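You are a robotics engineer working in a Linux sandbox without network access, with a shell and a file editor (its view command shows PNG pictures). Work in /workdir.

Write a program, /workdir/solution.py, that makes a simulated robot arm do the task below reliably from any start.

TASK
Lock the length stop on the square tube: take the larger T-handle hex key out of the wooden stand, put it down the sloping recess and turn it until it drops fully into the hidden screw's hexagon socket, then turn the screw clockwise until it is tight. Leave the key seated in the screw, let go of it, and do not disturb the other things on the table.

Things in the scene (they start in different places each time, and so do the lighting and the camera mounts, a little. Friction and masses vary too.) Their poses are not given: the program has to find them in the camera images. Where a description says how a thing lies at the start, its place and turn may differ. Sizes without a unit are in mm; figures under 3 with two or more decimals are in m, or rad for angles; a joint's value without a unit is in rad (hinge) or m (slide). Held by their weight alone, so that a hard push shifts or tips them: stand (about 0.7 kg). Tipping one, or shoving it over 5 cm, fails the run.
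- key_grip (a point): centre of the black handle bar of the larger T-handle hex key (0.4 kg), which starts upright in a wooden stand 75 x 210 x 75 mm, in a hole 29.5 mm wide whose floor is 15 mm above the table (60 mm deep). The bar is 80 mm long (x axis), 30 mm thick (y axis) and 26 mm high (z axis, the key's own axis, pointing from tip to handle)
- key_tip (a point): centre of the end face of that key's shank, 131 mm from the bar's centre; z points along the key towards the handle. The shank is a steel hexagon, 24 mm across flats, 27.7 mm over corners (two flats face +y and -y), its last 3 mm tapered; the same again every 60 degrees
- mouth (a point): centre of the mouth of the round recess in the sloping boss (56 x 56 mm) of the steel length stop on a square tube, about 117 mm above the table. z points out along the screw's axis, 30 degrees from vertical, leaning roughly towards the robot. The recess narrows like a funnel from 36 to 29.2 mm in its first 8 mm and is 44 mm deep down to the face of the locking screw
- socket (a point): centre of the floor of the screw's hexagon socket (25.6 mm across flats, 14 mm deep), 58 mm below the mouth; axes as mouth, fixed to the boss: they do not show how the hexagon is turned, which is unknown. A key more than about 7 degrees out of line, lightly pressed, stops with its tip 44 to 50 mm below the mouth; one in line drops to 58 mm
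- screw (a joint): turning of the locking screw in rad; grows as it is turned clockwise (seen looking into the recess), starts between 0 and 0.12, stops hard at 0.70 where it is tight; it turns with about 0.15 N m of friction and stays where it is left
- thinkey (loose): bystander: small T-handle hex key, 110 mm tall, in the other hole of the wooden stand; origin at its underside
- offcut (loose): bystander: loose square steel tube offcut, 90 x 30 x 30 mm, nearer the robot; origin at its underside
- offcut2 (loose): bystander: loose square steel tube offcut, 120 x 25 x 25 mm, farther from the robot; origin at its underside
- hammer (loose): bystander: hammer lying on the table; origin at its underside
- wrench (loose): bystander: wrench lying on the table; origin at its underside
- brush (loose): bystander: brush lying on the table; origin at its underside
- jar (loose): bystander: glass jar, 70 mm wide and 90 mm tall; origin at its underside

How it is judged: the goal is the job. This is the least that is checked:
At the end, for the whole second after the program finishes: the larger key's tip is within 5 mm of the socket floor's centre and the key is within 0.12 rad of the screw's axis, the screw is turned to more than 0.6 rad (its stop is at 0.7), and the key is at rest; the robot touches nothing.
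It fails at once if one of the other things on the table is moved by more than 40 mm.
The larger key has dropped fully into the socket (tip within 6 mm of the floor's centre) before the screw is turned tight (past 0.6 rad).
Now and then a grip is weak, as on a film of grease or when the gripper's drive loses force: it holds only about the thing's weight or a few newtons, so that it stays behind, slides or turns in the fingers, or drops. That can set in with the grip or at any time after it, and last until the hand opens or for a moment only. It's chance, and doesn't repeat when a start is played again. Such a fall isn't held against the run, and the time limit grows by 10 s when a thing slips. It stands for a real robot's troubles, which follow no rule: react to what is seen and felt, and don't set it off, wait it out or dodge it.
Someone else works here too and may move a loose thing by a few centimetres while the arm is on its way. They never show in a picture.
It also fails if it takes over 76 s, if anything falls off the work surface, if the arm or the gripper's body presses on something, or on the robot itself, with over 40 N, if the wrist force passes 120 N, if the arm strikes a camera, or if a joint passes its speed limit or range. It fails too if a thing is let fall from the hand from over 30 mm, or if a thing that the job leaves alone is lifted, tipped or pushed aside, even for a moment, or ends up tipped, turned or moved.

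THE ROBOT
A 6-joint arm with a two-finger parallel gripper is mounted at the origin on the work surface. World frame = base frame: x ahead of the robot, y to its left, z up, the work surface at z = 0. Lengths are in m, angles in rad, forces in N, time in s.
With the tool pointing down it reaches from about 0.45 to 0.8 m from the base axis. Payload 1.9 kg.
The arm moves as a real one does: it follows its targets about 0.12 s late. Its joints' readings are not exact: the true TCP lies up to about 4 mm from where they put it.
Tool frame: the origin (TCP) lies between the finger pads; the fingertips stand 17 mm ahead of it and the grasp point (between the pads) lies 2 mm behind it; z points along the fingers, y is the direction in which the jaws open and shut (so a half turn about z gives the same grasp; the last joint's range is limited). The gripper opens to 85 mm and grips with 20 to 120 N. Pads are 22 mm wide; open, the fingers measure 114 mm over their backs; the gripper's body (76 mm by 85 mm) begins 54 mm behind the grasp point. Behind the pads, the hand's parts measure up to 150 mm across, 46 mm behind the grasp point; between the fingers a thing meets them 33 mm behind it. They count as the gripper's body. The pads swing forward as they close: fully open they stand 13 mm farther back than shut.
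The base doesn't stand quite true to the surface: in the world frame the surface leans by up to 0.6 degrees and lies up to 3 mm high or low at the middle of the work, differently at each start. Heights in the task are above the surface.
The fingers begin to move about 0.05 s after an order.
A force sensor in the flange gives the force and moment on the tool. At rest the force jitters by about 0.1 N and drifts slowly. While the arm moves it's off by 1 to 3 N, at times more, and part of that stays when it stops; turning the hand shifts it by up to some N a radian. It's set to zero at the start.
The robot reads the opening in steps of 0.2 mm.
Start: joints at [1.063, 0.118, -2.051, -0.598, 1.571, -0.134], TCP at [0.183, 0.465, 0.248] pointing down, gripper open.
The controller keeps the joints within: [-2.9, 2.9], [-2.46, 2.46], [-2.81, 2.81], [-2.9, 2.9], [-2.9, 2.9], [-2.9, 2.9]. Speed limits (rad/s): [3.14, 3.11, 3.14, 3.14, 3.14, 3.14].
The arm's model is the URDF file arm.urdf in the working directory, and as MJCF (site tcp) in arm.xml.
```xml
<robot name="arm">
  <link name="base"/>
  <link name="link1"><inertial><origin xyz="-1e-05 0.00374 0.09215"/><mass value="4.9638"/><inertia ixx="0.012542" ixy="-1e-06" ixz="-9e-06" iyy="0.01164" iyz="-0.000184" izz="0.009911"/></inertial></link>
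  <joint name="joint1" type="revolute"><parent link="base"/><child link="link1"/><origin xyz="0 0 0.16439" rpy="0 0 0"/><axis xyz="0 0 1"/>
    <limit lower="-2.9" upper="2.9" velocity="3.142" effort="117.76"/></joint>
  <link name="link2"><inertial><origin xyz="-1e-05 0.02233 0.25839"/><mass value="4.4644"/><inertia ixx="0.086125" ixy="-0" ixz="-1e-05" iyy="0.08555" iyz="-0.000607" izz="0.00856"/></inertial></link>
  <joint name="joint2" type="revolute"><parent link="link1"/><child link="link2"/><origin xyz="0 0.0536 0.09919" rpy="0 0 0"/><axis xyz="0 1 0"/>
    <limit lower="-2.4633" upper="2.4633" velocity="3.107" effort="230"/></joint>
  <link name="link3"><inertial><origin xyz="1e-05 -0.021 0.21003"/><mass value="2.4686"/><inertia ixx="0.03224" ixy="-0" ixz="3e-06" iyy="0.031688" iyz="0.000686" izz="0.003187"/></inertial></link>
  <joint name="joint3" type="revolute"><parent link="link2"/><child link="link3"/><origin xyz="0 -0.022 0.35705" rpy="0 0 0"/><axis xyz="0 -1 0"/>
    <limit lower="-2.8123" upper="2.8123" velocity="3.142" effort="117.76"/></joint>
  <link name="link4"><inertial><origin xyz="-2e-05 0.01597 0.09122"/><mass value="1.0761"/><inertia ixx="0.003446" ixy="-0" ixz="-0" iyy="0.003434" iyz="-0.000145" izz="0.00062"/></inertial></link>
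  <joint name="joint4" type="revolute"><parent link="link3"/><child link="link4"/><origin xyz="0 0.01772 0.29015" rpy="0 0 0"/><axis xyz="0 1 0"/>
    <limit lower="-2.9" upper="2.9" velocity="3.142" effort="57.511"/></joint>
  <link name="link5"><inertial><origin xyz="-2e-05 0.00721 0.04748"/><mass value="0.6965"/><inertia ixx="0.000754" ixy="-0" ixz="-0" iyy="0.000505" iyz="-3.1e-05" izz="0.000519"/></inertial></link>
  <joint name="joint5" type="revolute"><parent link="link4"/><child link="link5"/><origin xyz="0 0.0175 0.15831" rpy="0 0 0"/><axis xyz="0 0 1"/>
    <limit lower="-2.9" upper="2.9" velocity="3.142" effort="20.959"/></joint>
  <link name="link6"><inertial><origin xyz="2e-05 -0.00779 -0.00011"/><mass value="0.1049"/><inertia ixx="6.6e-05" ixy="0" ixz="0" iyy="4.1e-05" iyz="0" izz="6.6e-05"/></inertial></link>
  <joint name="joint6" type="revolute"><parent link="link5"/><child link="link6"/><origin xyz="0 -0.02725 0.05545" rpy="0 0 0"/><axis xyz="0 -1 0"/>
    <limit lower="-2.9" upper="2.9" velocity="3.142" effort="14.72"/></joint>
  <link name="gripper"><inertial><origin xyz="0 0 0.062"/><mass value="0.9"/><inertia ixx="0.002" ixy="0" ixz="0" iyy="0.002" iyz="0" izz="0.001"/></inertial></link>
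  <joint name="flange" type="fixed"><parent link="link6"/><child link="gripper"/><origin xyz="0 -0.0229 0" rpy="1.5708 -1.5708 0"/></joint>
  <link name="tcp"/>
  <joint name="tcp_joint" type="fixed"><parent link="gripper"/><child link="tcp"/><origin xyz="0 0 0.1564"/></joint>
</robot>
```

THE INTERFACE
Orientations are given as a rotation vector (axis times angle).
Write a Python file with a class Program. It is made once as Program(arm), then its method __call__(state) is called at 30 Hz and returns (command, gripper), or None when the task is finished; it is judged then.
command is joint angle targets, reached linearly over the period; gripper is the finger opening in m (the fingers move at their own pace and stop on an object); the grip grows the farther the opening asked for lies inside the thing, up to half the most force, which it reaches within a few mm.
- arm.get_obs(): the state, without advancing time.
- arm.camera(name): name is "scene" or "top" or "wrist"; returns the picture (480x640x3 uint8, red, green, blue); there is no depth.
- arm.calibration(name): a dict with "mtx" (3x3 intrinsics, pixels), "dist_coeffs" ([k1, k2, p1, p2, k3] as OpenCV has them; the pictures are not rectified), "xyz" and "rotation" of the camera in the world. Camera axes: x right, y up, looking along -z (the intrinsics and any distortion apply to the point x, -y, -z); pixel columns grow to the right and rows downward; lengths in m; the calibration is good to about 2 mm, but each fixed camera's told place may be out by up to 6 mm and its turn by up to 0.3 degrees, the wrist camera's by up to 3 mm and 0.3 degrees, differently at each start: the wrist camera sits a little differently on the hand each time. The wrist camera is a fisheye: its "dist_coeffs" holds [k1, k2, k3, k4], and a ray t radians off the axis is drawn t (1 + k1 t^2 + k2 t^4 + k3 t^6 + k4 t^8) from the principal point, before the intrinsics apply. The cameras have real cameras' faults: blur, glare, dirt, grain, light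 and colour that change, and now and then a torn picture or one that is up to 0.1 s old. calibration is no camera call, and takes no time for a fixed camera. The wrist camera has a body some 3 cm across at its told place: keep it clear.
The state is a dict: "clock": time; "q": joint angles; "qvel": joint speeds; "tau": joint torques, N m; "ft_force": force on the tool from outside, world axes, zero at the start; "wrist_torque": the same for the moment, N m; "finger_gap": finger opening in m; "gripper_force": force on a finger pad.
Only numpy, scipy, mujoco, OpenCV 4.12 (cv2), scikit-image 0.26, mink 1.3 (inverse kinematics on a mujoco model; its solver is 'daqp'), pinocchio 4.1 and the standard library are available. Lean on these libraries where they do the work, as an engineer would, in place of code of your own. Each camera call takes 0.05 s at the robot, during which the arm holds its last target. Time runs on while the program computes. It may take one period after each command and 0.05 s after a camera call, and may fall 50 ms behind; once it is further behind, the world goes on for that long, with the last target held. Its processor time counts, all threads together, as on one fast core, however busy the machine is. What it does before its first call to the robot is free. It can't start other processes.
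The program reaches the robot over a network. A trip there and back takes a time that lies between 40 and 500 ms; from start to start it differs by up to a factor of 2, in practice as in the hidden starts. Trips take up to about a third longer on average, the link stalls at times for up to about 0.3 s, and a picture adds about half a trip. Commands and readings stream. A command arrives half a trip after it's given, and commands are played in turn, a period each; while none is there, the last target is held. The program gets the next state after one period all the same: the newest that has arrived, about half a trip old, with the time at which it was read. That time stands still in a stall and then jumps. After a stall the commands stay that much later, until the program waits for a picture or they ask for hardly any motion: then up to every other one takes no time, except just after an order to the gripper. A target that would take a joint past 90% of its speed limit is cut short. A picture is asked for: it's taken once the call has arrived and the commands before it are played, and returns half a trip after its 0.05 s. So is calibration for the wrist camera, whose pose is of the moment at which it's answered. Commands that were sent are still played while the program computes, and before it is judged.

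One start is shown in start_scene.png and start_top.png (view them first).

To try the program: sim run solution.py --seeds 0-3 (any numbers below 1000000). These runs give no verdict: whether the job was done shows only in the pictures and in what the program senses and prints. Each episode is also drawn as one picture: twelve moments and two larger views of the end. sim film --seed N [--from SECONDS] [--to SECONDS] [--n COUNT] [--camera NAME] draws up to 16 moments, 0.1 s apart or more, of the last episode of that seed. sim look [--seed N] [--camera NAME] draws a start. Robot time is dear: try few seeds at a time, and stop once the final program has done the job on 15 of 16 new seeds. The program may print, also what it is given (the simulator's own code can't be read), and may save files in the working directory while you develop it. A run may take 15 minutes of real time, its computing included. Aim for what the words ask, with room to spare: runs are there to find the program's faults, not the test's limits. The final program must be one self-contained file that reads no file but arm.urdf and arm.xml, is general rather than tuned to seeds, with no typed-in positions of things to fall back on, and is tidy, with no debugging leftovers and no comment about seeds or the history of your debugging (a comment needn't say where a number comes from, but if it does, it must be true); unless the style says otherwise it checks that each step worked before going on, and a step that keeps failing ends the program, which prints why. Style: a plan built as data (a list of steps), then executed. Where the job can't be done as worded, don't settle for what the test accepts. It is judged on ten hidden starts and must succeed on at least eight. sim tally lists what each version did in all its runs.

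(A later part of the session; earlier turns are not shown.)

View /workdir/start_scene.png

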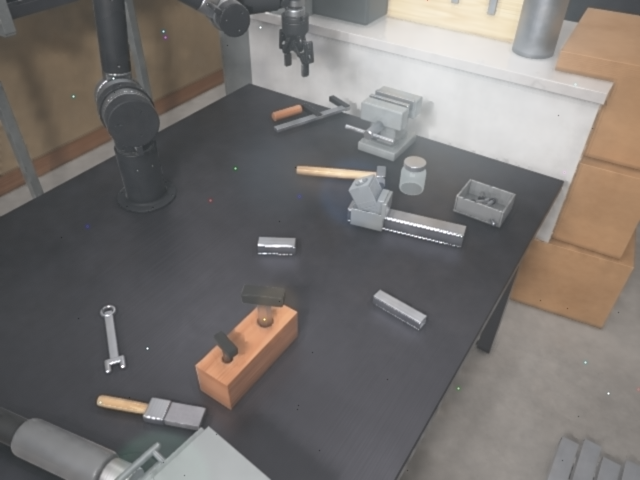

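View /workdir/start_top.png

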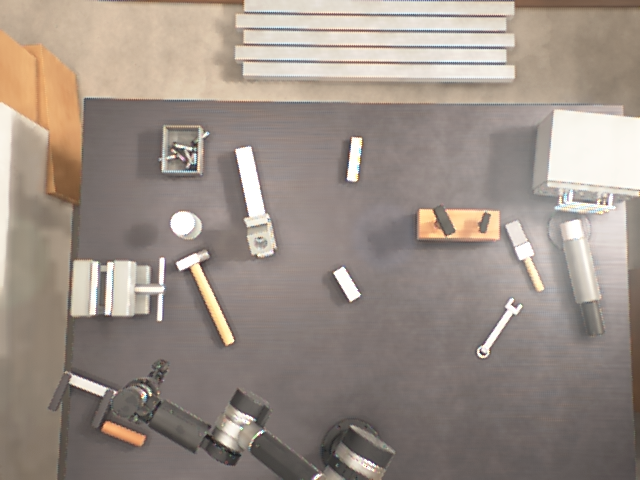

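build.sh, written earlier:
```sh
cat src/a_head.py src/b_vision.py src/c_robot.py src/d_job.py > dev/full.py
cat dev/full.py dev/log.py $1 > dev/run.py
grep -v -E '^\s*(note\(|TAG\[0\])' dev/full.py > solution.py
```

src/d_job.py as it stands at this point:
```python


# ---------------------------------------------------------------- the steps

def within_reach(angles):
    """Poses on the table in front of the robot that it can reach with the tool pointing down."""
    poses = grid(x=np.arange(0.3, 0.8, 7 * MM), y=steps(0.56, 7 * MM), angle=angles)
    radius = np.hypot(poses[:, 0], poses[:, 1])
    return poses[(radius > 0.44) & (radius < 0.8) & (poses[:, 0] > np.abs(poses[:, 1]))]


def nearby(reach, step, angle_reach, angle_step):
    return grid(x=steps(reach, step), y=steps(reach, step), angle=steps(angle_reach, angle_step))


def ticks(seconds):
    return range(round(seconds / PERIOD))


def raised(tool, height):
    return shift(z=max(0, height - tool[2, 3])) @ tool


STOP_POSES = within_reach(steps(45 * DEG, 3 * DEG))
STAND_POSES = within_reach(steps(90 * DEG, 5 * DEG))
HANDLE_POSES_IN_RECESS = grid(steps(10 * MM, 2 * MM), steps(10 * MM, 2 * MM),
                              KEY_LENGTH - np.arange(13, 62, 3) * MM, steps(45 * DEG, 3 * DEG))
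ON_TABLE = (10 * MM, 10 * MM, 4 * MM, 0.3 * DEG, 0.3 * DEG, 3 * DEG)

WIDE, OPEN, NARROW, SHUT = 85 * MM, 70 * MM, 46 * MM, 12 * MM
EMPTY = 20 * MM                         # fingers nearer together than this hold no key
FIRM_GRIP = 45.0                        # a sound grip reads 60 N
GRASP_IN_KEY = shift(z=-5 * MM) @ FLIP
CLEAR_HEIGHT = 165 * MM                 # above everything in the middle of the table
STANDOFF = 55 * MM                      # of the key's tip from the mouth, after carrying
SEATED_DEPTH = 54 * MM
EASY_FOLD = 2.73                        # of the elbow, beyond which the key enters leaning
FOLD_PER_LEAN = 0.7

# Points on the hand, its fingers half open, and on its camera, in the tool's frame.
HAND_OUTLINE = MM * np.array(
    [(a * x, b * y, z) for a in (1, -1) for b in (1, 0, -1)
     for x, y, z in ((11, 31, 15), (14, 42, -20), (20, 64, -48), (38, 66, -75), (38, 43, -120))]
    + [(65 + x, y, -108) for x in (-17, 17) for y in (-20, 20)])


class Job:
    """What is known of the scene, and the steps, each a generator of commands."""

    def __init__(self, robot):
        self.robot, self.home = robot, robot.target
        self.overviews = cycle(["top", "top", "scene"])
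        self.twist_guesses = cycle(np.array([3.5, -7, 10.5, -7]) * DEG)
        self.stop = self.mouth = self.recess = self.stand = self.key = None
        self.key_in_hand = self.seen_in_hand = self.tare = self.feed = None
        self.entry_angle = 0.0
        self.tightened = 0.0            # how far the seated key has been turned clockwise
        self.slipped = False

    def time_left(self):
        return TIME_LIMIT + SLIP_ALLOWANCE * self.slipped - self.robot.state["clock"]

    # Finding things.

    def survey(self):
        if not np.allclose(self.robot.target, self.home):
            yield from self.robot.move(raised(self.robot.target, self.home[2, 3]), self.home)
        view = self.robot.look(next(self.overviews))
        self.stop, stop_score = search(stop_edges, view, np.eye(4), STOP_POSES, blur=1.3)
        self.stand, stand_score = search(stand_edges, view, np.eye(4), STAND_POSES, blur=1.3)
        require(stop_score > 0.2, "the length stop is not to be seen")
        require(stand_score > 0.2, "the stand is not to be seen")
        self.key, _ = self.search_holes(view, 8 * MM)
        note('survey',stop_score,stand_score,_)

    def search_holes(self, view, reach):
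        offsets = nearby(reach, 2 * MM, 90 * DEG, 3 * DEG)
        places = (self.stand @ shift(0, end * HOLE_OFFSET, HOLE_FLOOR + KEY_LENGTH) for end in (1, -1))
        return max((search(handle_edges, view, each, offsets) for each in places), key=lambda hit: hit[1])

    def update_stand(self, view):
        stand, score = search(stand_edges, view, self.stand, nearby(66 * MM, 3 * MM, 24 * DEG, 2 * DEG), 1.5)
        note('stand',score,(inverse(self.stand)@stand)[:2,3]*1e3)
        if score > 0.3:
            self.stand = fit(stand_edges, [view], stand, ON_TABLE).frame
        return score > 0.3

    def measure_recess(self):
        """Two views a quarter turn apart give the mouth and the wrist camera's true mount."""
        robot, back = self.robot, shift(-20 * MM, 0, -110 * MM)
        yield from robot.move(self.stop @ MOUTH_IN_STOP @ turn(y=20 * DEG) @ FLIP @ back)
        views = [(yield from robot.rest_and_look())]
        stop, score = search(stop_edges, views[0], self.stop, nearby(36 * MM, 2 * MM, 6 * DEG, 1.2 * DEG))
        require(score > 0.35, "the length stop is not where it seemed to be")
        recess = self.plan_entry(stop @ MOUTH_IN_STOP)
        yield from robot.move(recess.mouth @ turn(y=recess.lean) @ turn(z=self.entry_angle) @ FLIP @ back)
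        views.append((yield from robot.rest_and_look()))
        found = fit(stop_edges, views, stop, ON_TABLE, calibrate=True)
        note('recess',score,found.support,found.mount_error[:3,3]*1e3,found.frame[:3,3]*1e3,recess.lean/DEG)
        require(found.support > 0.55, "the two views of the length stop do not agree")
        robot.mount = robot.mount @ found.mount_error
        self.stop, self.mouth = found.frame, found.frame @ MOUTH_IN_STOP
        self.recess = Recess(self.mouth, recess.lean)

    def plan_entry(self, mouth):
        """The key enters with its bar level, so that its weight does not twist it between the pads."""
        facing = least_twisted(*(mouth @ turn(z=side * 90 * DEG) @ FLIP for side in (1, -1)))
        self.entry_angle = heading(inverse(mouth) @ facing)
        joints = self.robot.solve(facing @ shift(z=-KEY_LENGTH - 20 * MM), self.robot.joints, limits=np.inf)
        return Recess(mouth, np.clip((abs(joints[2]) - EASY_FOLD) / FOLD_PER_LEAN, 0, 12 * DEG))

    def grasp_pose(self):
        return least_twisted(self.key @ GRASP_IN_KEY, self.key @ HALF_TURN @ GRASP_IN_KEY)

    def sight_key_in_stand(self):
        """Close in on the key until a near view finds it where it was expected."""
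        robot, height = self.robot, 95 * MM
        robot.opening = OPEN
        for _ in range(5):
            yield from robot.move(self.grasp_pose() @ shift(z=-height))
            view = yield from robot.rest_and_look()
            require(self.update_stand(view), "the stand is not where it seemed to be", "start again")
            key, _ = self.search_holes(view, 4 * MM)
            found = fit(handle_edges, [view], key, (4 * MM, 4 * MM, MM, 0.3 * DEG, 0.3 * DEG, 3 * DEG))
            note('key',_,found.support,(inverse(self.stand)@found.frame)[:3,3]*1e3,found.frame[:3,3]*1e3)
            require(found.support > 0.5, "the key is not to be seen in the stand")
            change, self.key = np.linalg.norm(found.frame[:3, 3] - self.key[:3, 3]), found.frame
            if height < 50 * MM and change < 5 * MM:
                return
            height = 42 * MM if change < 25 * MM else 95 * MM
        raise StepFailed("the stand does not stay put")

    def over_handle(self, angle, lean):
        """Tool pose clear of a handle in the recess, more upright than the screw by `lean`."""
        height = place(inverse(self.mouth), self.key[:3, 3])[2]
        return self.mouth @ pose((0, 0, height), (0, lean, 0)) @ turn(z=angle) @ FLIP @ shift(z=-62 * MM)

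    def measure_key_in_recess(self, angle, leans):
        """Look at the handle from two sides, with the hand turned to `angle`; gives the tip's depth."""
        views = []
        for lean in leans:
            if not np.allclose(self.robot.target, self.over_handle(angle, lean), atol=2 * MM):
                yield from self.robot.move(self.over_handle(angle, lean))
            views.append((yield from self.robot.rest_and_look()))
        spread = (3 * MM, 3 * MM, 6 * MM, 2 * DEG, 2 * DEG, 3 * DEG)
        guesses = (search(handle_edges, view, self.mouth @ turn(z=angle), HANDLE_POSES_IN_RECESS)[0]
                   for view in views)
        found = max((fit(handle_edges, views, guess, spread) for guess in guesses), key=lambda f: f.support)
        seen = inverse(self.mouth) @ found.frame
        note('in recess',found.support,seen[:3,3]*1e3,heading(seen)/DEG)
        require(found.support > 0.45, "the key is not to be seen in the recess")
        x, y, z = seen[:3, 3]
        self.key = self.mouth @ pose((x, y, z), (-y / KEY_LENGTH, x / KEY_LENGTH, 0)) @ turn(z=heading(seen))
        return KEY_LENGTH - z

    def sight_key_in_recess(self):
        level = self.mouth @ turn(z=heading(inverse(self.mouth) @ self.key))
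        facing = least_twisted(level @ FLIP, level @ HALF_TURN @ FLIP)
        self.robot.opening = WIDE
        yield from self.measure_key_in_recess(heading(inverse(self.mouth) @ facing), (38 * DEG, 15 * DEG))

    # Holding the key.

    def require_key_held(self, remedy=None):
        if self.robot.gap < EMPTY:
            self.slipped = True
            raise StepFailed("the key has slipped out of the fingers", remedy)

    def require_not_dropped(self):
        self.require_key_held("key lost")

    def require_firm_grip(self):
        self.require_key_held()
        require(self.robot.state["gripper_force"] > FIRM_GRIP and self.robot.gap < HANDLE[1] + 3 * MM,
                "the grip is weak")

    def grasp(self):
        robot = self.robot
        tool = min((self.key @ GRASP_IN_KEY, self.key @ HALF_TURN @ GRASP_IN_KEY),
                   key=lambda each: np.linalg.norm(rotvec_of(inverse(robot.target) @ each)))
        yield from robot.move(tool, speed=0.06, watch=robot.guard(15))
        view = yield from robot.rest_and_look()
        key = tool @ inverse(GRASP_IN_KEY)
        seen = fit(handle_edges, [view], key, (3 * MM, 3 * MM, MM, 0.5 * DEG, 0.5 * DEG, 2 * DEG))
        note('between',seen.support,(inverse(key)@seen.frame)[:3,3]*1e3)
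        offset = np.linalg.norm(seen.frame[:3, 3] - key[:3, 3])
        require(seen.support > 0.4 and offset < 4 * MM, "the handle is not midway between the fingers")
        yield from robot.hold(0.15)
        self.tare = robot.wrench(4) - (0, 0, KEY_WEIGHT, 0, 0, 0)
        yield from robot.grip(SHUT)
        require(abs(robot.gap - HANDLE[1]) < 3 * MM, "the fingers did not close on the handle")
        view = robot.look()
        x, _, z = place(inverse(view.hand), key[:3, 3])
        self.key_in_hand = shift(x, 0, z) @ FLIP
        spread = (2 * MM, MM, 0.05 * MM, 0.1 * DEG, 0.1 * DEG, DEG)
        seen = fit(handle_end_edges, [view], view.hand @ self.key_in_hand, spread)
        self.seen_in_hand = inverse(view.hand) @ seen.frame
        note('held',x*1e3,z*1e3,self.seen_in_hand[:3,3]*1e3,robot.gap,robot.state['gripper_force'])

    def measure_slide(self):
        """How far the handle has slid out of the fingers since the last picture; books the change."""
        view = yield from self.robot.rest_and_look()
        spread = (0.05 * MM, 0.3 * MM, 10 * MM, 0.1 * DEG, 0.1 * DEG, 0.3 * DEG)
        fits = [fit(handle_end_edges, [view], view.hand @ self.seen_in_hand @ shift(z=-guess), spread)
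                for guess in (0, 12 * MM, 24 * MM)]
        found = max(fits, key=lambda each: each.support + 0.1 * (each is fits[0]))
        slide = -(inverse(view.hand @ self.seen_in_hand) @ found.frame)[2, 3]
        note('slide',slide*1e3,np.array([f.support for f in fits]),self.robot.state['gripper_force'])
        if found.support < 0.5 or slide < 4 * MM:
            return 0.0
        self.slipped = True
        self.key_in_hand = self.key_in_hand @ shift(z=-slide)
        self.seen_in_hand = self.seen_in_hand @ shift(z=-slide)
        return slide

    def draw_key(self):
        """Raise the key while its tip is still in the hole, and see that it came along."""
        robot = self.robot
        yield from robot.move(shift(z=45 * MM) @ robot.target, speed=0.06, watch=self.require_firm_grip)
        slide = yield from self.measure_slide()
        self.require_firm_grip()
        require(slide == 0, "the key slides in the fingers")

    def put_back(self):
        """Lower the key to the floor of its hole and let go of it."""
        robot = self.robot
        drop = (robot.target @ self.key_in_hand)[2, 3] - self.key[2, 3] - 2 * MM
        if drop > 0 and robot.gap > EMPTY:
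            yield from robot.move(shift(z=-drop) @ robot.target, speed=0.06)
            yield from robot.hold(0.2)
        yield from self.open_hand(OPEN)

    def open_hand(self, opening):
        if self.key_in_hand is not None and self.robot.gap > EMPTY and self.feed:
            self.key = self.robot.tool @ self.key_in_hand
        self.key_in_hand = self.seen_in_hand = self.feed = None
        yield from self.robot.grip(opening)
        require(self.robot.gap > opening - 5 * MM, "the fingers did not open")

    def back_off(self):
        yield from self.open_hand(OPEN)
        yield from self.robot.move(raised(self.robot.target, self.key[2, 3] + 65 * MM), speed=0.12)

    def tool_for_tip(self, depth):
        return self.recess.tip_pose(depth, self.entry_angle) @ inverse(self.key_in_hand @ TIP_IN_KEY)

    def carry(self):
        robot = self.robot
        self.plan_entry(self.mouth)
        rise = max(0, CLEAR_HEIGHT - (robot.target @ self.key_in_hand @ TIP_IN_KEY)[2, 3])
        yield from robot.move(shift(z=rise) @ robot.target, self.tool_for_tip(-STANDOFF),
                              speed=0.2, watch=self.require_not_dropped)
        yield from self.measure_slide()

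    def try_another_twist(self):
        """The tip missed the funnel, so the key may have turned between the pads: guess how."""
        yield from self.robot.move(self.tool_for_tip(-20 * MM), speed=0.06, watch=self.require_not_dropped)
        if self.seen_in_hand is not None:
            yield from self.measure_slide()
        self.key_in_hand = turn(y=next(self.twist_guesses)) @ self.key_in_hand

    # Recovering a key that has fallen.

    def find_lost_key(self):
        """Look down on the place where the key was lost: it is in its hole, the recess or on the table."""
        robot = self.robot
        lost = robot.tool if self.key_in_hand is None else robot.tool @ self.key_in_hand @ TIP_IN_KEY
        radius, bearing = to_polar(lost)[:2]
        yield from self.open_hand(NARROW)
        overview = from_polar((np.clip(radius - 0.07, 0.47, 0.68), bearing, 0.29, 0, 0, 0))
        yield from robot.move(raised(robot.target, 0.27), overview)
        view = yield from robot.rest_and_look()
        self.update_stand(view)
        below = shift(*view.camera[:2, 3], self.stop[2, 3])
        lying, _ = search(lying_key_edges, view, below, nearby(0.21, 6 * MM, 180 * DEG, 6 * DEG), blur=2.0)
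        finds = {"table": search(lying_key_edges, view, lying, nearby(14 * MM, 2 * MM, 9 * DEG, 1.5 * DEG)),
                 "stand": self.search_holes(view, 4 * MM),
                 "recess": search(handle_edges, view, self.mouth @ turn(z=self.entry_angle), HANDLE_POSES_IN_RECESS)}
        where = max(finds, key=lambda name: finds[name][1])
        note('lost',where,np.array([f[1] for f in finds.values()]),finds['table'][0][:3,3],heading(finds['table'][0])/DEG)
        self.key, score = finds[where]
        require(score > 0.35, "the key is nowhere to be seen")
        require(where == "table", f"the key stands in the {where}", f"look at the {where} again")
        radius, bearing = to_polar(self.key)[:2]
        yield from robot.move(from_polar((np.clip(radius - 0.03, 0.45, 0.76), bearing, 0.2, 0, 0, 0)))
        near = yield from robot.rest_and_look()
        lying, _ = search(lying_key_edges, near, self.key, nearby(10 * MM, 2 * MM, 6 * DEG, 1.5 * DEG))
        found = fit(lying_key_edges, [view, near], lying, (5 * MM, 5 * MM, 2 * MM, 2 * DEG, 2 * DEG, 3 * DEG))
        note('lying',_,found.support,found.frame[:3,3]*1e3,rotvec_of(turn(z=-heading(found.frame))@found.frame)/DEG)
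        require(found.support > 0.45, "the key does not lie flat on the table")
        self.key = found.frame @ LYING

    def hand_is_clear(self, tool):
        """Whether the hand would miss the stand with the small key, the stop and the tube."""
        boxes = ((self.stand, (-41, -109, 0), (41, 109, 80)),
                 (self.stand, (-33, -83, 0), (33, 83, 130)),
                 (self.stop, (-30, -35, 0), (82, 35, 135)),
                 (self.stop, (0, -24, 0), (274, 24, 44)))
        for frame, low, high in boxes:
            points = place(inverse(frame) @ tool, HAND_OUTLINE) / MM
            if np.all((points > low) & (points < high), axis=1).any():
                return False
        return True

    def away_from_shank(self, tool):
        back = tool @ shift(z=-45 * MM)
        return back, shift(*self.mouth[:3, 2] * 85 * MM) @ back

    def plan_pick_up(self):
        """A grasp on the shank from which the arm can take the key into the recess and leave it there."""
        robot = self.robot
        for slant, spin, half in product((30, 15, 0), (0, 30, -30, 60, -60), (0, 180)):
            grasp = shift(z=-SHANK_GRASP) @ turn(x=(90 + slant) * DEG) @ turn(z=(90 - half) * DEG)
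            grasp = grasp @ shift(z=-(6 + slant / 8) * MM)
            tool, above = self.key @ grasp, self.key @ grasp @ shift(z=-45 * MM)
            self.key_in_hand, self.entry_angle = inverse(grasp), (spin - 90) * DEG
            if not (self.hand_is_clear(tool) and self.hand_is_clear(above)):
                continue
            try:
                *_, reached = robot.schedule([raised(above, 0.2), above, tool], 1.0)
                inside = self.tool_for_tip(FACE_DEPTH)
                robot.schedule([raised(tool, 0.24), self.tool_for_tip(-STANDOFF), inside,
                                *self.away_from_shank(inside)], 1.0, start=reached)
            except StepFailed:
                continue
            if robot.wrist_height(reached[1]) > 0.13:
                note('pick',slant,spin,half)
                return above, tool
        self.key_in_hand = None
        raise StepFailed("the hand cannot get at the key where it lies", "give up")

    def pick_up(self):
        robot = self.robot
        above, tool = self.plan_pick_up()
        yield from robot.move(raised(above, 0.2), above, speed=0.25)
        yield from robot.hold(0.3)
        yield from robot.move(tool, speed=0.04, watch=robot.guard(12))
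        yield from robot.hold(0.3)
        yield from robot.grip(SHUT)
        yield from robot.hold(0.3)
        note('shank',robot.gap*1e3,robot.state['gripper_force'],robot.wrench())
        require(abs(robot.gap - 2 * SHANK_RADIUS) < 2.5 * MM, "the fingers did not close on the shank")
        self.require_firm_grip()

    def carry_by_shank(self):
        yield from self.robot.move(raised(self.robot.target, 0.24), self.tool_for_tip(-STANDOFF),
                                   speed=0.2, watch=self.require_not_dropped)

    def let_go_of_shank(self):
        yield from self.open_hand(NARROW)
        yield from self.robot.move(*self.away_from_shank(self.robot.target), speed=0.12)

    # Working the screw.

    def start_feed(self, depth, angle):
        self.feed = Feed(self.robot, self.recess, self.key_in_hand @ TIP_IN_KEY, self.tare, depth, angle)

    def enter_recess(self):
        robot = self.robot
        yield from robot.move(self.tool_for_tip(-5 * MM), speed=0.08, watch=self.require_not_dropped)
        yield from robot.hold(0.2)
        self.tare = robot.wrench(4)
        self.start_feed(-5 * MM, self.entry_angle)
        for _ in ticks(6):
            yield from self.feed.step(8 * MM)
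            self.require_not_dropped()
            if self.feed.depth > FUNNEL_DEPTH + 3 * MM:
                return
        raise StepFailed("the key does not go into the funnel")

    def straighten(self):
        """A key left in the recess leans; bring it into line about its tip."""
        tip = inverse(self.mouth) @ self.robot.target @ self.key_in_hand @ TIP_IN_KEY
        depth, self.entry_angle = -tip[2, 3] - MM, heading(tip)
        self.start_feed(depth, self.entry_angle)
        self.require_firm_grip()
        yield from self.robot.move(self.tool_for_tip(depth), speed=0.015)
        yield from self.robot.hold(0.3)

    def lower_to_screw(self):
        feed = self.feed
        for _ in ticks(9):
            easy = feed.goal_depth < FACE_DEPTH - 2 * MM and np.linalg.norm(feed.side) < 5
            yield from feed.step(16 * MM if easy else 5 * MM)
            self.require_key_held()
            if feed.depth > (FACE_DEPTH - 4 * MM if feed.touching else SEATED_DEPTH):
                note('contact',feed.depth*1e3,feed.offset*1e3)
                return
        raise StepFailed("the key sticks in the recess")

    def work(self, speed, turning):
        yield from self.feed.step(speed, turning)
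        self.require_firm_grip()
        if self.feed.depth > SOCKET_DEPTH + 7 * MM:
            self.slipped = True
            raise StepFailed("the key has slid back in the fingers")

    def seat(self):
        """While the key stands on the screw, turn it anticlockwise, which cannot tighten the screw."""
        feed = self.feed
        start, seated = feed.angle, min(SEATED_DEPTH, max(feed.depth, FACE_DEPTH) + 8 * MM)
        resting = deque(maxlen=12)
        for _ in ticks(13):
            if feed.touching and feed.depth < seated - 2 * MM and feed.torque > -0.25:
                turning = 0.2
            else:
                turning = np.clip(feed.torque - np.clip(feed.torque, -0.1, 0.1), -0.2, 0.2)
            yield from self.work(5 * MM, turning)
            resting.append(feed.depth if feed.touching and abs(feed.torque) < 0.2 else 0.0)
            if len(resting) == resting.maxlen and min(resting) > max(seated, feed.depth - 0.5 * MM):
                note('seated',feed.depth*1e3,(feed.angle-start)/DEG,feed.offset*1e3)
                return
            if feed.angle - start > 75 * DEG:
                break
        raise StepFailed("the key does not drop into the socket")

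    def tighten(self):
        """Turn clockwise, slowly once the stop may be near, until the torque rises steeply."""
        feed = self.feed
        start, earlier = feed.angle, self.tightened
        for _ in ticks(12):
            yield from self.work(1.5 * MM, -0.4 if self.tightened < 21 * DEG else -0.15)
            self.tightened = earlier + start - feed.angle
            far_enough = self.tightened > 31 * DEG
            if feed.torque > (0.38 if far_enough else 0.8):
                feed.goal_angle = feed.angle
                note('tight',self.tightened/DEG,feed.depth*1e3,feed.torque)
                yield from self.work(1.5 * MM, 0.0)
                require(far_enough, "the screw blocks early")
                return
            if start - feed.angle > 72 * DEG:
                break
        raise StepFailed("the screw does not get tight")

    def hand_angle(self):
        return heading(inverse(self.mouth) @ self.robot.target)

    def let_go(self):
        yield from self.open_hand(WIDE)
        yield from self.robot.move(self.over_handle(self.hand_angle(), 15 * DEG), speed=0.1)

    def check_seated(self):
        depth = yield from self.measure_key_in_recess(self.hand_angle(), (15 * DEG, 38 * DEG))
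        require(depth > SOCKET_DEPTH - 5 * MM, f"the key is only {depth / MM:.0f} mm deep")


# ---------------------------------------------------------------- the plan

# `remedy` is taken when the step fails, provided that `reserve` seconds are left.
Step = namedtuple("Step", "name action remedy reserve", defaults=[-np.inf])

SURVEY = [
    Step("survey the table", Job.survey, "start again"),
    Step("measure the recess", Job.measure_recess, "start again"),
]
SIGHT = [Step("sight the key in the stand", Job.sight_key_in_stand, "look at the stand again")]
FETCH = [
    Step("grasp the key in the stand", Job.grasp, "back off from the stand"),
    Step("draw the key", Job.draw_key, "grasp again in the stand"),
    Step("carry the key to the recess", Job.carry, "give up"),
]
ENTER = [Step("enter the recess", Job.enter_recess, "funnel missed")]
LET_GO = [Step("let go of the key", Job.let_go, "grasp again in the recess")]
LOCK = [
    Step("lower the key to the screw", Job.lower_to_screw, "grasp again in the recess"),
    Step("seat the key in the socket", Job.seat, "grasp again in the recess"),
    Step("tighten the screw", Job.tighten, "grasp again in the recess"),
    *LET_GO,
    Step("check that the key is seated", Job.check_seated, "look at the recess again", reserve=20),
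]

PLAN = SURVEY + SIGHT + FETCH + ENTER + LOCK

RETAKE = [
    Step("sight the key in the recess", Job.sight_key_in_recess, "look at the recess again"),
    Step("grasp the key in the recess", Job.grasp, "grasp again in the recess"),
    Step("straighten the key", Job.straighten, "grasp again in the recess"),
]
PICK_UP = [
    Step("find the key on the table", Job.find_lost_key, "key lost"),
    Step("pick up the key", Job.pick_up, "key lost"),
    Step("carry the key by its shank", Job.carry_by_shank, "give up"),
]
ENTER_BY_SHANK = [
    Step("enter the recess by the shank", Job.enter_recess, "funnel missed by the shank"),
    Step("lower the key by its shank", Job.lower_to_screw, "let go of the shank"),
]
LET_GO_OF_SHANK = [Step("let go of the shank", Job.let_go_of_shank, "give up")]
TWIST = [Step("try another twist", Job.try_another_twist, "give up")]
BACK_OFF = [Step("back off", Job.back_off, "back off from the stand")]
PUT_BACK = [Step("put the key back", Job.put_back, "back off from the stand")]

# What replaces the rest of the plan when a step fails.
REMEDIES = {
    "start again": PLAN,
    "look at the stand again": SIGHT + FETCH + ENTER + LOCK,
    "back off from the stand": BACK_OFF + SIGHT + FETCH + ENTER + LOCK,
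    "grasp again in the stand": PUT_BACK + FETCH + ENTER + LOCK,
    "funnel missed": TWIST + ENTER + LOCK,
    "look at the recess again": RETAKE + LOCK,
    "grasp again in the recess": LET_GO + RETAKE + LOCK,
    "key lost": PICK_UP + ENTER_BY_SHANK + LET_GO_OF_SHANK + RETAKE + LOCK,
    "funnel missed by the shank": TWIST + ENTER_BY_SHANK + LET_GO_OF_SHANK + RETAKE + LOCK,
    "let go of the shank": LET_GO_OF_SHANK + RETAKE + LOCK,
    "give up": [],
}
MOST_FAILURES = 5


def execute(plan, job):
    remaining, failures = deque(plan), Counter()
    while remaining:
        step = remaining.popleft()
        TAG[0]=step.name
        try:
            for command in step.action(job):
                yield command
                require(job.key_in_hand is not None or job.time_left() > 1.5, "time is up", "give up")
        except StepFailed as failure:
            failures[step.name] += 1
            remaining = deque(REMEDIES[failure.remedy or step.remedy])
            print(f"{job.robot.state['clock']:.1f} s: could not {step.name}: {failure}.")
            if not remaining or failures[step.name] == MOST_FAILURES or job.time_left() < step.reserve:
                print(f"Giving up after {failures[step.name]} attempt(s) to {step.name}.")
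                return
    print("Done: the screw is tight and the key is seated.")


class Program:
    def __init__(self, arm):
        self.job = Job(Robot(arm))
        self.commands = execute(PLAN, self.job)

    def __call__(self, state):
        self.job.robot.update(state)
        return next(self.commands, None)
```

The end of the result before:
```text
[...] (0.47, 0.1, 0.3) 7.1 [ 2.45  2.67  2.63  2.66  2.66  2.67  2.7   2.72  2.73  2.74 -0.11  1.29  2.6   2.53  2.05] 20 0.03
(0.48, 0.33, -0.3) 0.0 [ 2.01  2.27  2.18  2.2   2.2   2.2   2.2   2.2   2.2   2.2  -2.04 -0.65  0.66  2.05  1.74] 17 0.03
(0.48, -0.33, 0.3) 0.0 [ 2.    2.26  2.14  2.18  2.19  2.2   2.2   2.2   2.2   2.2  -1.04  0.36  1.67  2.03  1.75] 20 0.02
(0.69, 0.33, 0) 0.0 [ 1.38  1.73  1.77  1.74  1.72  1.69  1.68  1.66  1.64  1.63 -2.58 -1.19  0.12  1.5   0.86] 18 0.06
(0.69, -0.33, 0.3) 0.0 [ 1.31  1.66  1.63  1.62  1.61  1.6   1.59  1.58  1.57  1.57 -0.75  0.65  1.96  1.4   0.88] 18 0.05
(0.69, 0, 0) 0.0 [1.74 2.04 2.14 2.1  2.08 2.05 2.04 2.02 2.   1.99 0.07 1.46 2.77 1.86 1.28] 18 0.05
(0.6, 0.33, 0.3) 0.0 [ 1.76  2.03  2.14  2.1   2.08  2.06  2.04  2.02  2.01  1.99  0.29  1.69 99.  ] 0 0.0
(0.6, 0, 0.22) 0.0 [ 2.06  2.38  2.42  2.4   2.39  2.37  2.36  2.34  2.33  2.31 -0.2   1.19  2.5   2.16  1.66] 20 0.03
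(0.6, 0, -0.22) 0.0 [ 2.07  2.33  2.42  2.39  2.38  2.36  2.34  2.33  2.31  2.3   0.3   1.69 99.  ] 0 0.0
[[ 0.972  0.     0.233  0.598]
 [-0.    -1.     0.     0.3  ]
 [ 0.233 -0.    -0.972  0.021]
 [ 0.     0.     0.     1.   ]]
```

```bash
cd /workdir; sed -i 's|shift(z=-(6 + slant / 8) \* MM)|shift(z=-(7 + slant / 8) * MM)|' src/d_job.py
cat > dev/drop.py <<'E'

_P2=Program
class Program(_P2):
    n=0
    def __call__(self,s):
        out=_P2.__call__(self,s)
        if out is not None and TAG[0]=='carry the key to the recess':
            self.n+=1
            at=30+int(abs(self.job.mouth[0,3])*1e5)%45
            if self.n==at: print('forced drop at tick',at,s['clock'])
            if at<=self.n<at+8: out=(out[0],.034)
        return out
E
sh build.sh; sim run dev/run.py --seeds 13 | grep -v -E "drawn|between|held|survey"; sh build.sh dev/drop.py; sim run dev/run.py --seeds 14-16 | grep -v -E "between|held|survey| key [01]| stand [01]"
```

```text
seed 13: ran (43.8 s, 1.34 s of it while the program computed)
  peaks (forces smoothed over 0.04 s; joint_speed as a share of its limit): {'wrist_N': 25.25, 'joint_speed': 0.62}
  printed:
      5.9 recess 0.93 0.96 [-0.69 -0.44 -0.16] [ 4.8087e+02 -2.6870e+01 -4.0000e-01] 6.57
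      8.3 stand 0.66 [-12.   0.]
      8.3 key 0.81 0.99 [  1.74  50.35 145.63] [638.66 224.36 145.17]
      9.8 stand 0.64 [-0.  0.]
      9.8 key 0.84 0.96 [  1.8   50.14 145.48] [638.59 223.7  144.76]
      14.7 slide 0.61 [0.92 0.92 0.16] 59.56
      17.9 slide 0.09 [0.92 0.88 0.28] 59.63
      26.8 contact 48.05 [-0.33 -1.54]
      32.6 seated 59.06 29.03 [-0.36 -2.02]
      36.9 tight 53.59 58.89 0.39
      41.5 in recess 0.94 [-4.34  2.26 70.79] -105.91
    Done: the screw is tight and the key is seated.
    log data/r_6495557.pkl
1 run
seed 14: ran (24.6 s, 1.69 s of it while the program computed)
  peaks (forces smoothed over 0.04 s; joint_speed as a share of its limit): {'wrist_N': 6.7, 'joint_speed': 0.48}
  printed:
      6.3 recess 0.95 0.98 [-0.38 -1.43 -0.67] [ 5.4645e+02 -2.4764e+02 -3.2000e-01] 0.0
      14.7 slide 0.29 [0.96 0.96 0.4 ] 59.61
    forced drop at tick 62 17.1917
    18.0 s: could not carry the key to the recess: the key has slipped out of the fingers.
    18.2 s: could not find the key on the table: the fingers did not open.
      20.3 lost table [0.55 0.3  0.25] [ 0.67 -0.23 -0.  ] 13.5
      22.7 lying 0.33 0.69 [ 665.83 -229.98    9.89] [-0.59 -2.19 -0.01]
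    23.1 s: could not pick up the key: the hand cannot get at the key where it lies.
    Giving up after 1 attempt(s) to pick up the key.
    log data/r_6521182.pkl
seed 15: ran (24.27 s, 2.07 s of it while the program computed)
  peaks (forces smoothed over 0.04 s; joint_speed as a share of its limit): {'wrist_N': 5.32, 'joint_speed': 0.54}
  printed:
      5.4 recess 0.93 0.8 [-0.21 -3.27 -1.42] [591.52 196.27   1.  ] 0.0
      15.2 slide -0.3 [0.44 0.44 0.36] 59.42
    forced drop at tick 53 17.3083
    18.0 s: could not carry the key to the recess: the key has slipped out of the fingers.
    18.1 s: could not find the key on the table: the fingers did not open.
      20.2 lost table [0.56 0.5  0.21] [0.71 0.17 0.  ] -16.5
      22.5 lying 0.33 0.52 [706.12 175.76   4.66] [ 0.67 -2.45  0.01]
    22.8 s: could not pick up the key: the hand cannot get at the key where it lies.
    Giving up after 1 attempt(s) to pick up the key.
    log data/r_6521066.pkl
seed 16: ran (65.98 s, 3.82 s of it while the program computed)
  peaks (forces smoothed over 0.04 s; joint_speed as a share of its limit): {'wrist_N': 4.92, 'joint_speed': 0.65}
  printed:
      7.0 recess 0.94 0.98 [ 0.45 -2.07 -0.56] [ 594.4  -305.75    2.78] 0.0
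      15.6 slide 0.45 [1.   1.   0.28] 59.44
    forced drop at tick 50 17.8167
    18.6 s: could not carry the key to the recess: the key has slipped out of the fingers.
      20.9 lost recess [0.52 0.35 0.63] [ 0.59 -0.03  0.  ] 85.5
    21.4 s: could not find the key on the table: the key stands in the recess.
      25.4 in recess 0.55 [-12.9   -0.44  86.71] 89.19
    29.7 s: could not grasp the key in the recess: the fingers did not close on the handle.
      36.5 in recess 0.45 [-3.15 -8.47 73.32] -90.42
    37.0 s: could not sight the key in the recess: the key is not to be seen in the recess.
      39.9 in recess 0.29 [-6.74 -7.74 68.77] -88.22
    40.4 s: could not sight the key in the recess: the key is not to be seen in the recess.
      43.5 in recess 0.53 [-3.44 -8.01 72.13] -89.48
      50.3 in recess 0.38 [-3.8  -8.95 68.1 ] -88.29
    50.9 s: could not sight the key in the recess: the key is not to be seen in the recess.
      53.9 in recess 0.39 [  1.3  -10.07  75.75] -89.62
    54.4 s: could not sight the key in the recess: the key is not to be seen in the recess.
      57.5 in recess 0.49 [ -7.52   9.39 121.42] -79.53
      63.7 in recess 0.43 [-9.87 -6.69 66.11] -90.64
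    64.2 s: could not sight the key in the recess: the key is not to be seen in the recess.
    Giving up after 5 attempt(s) to sight the key in the recess.
    log data/r_6552194.pkl
seed 14 drawn, picture: /workdir/pics/film_22_14.png
seed 15 drawn, picture: /workdir/pics/film_22_15.png
seed 16 drawn, picture: /workdir/pics/film_22_16.png
3 run
```

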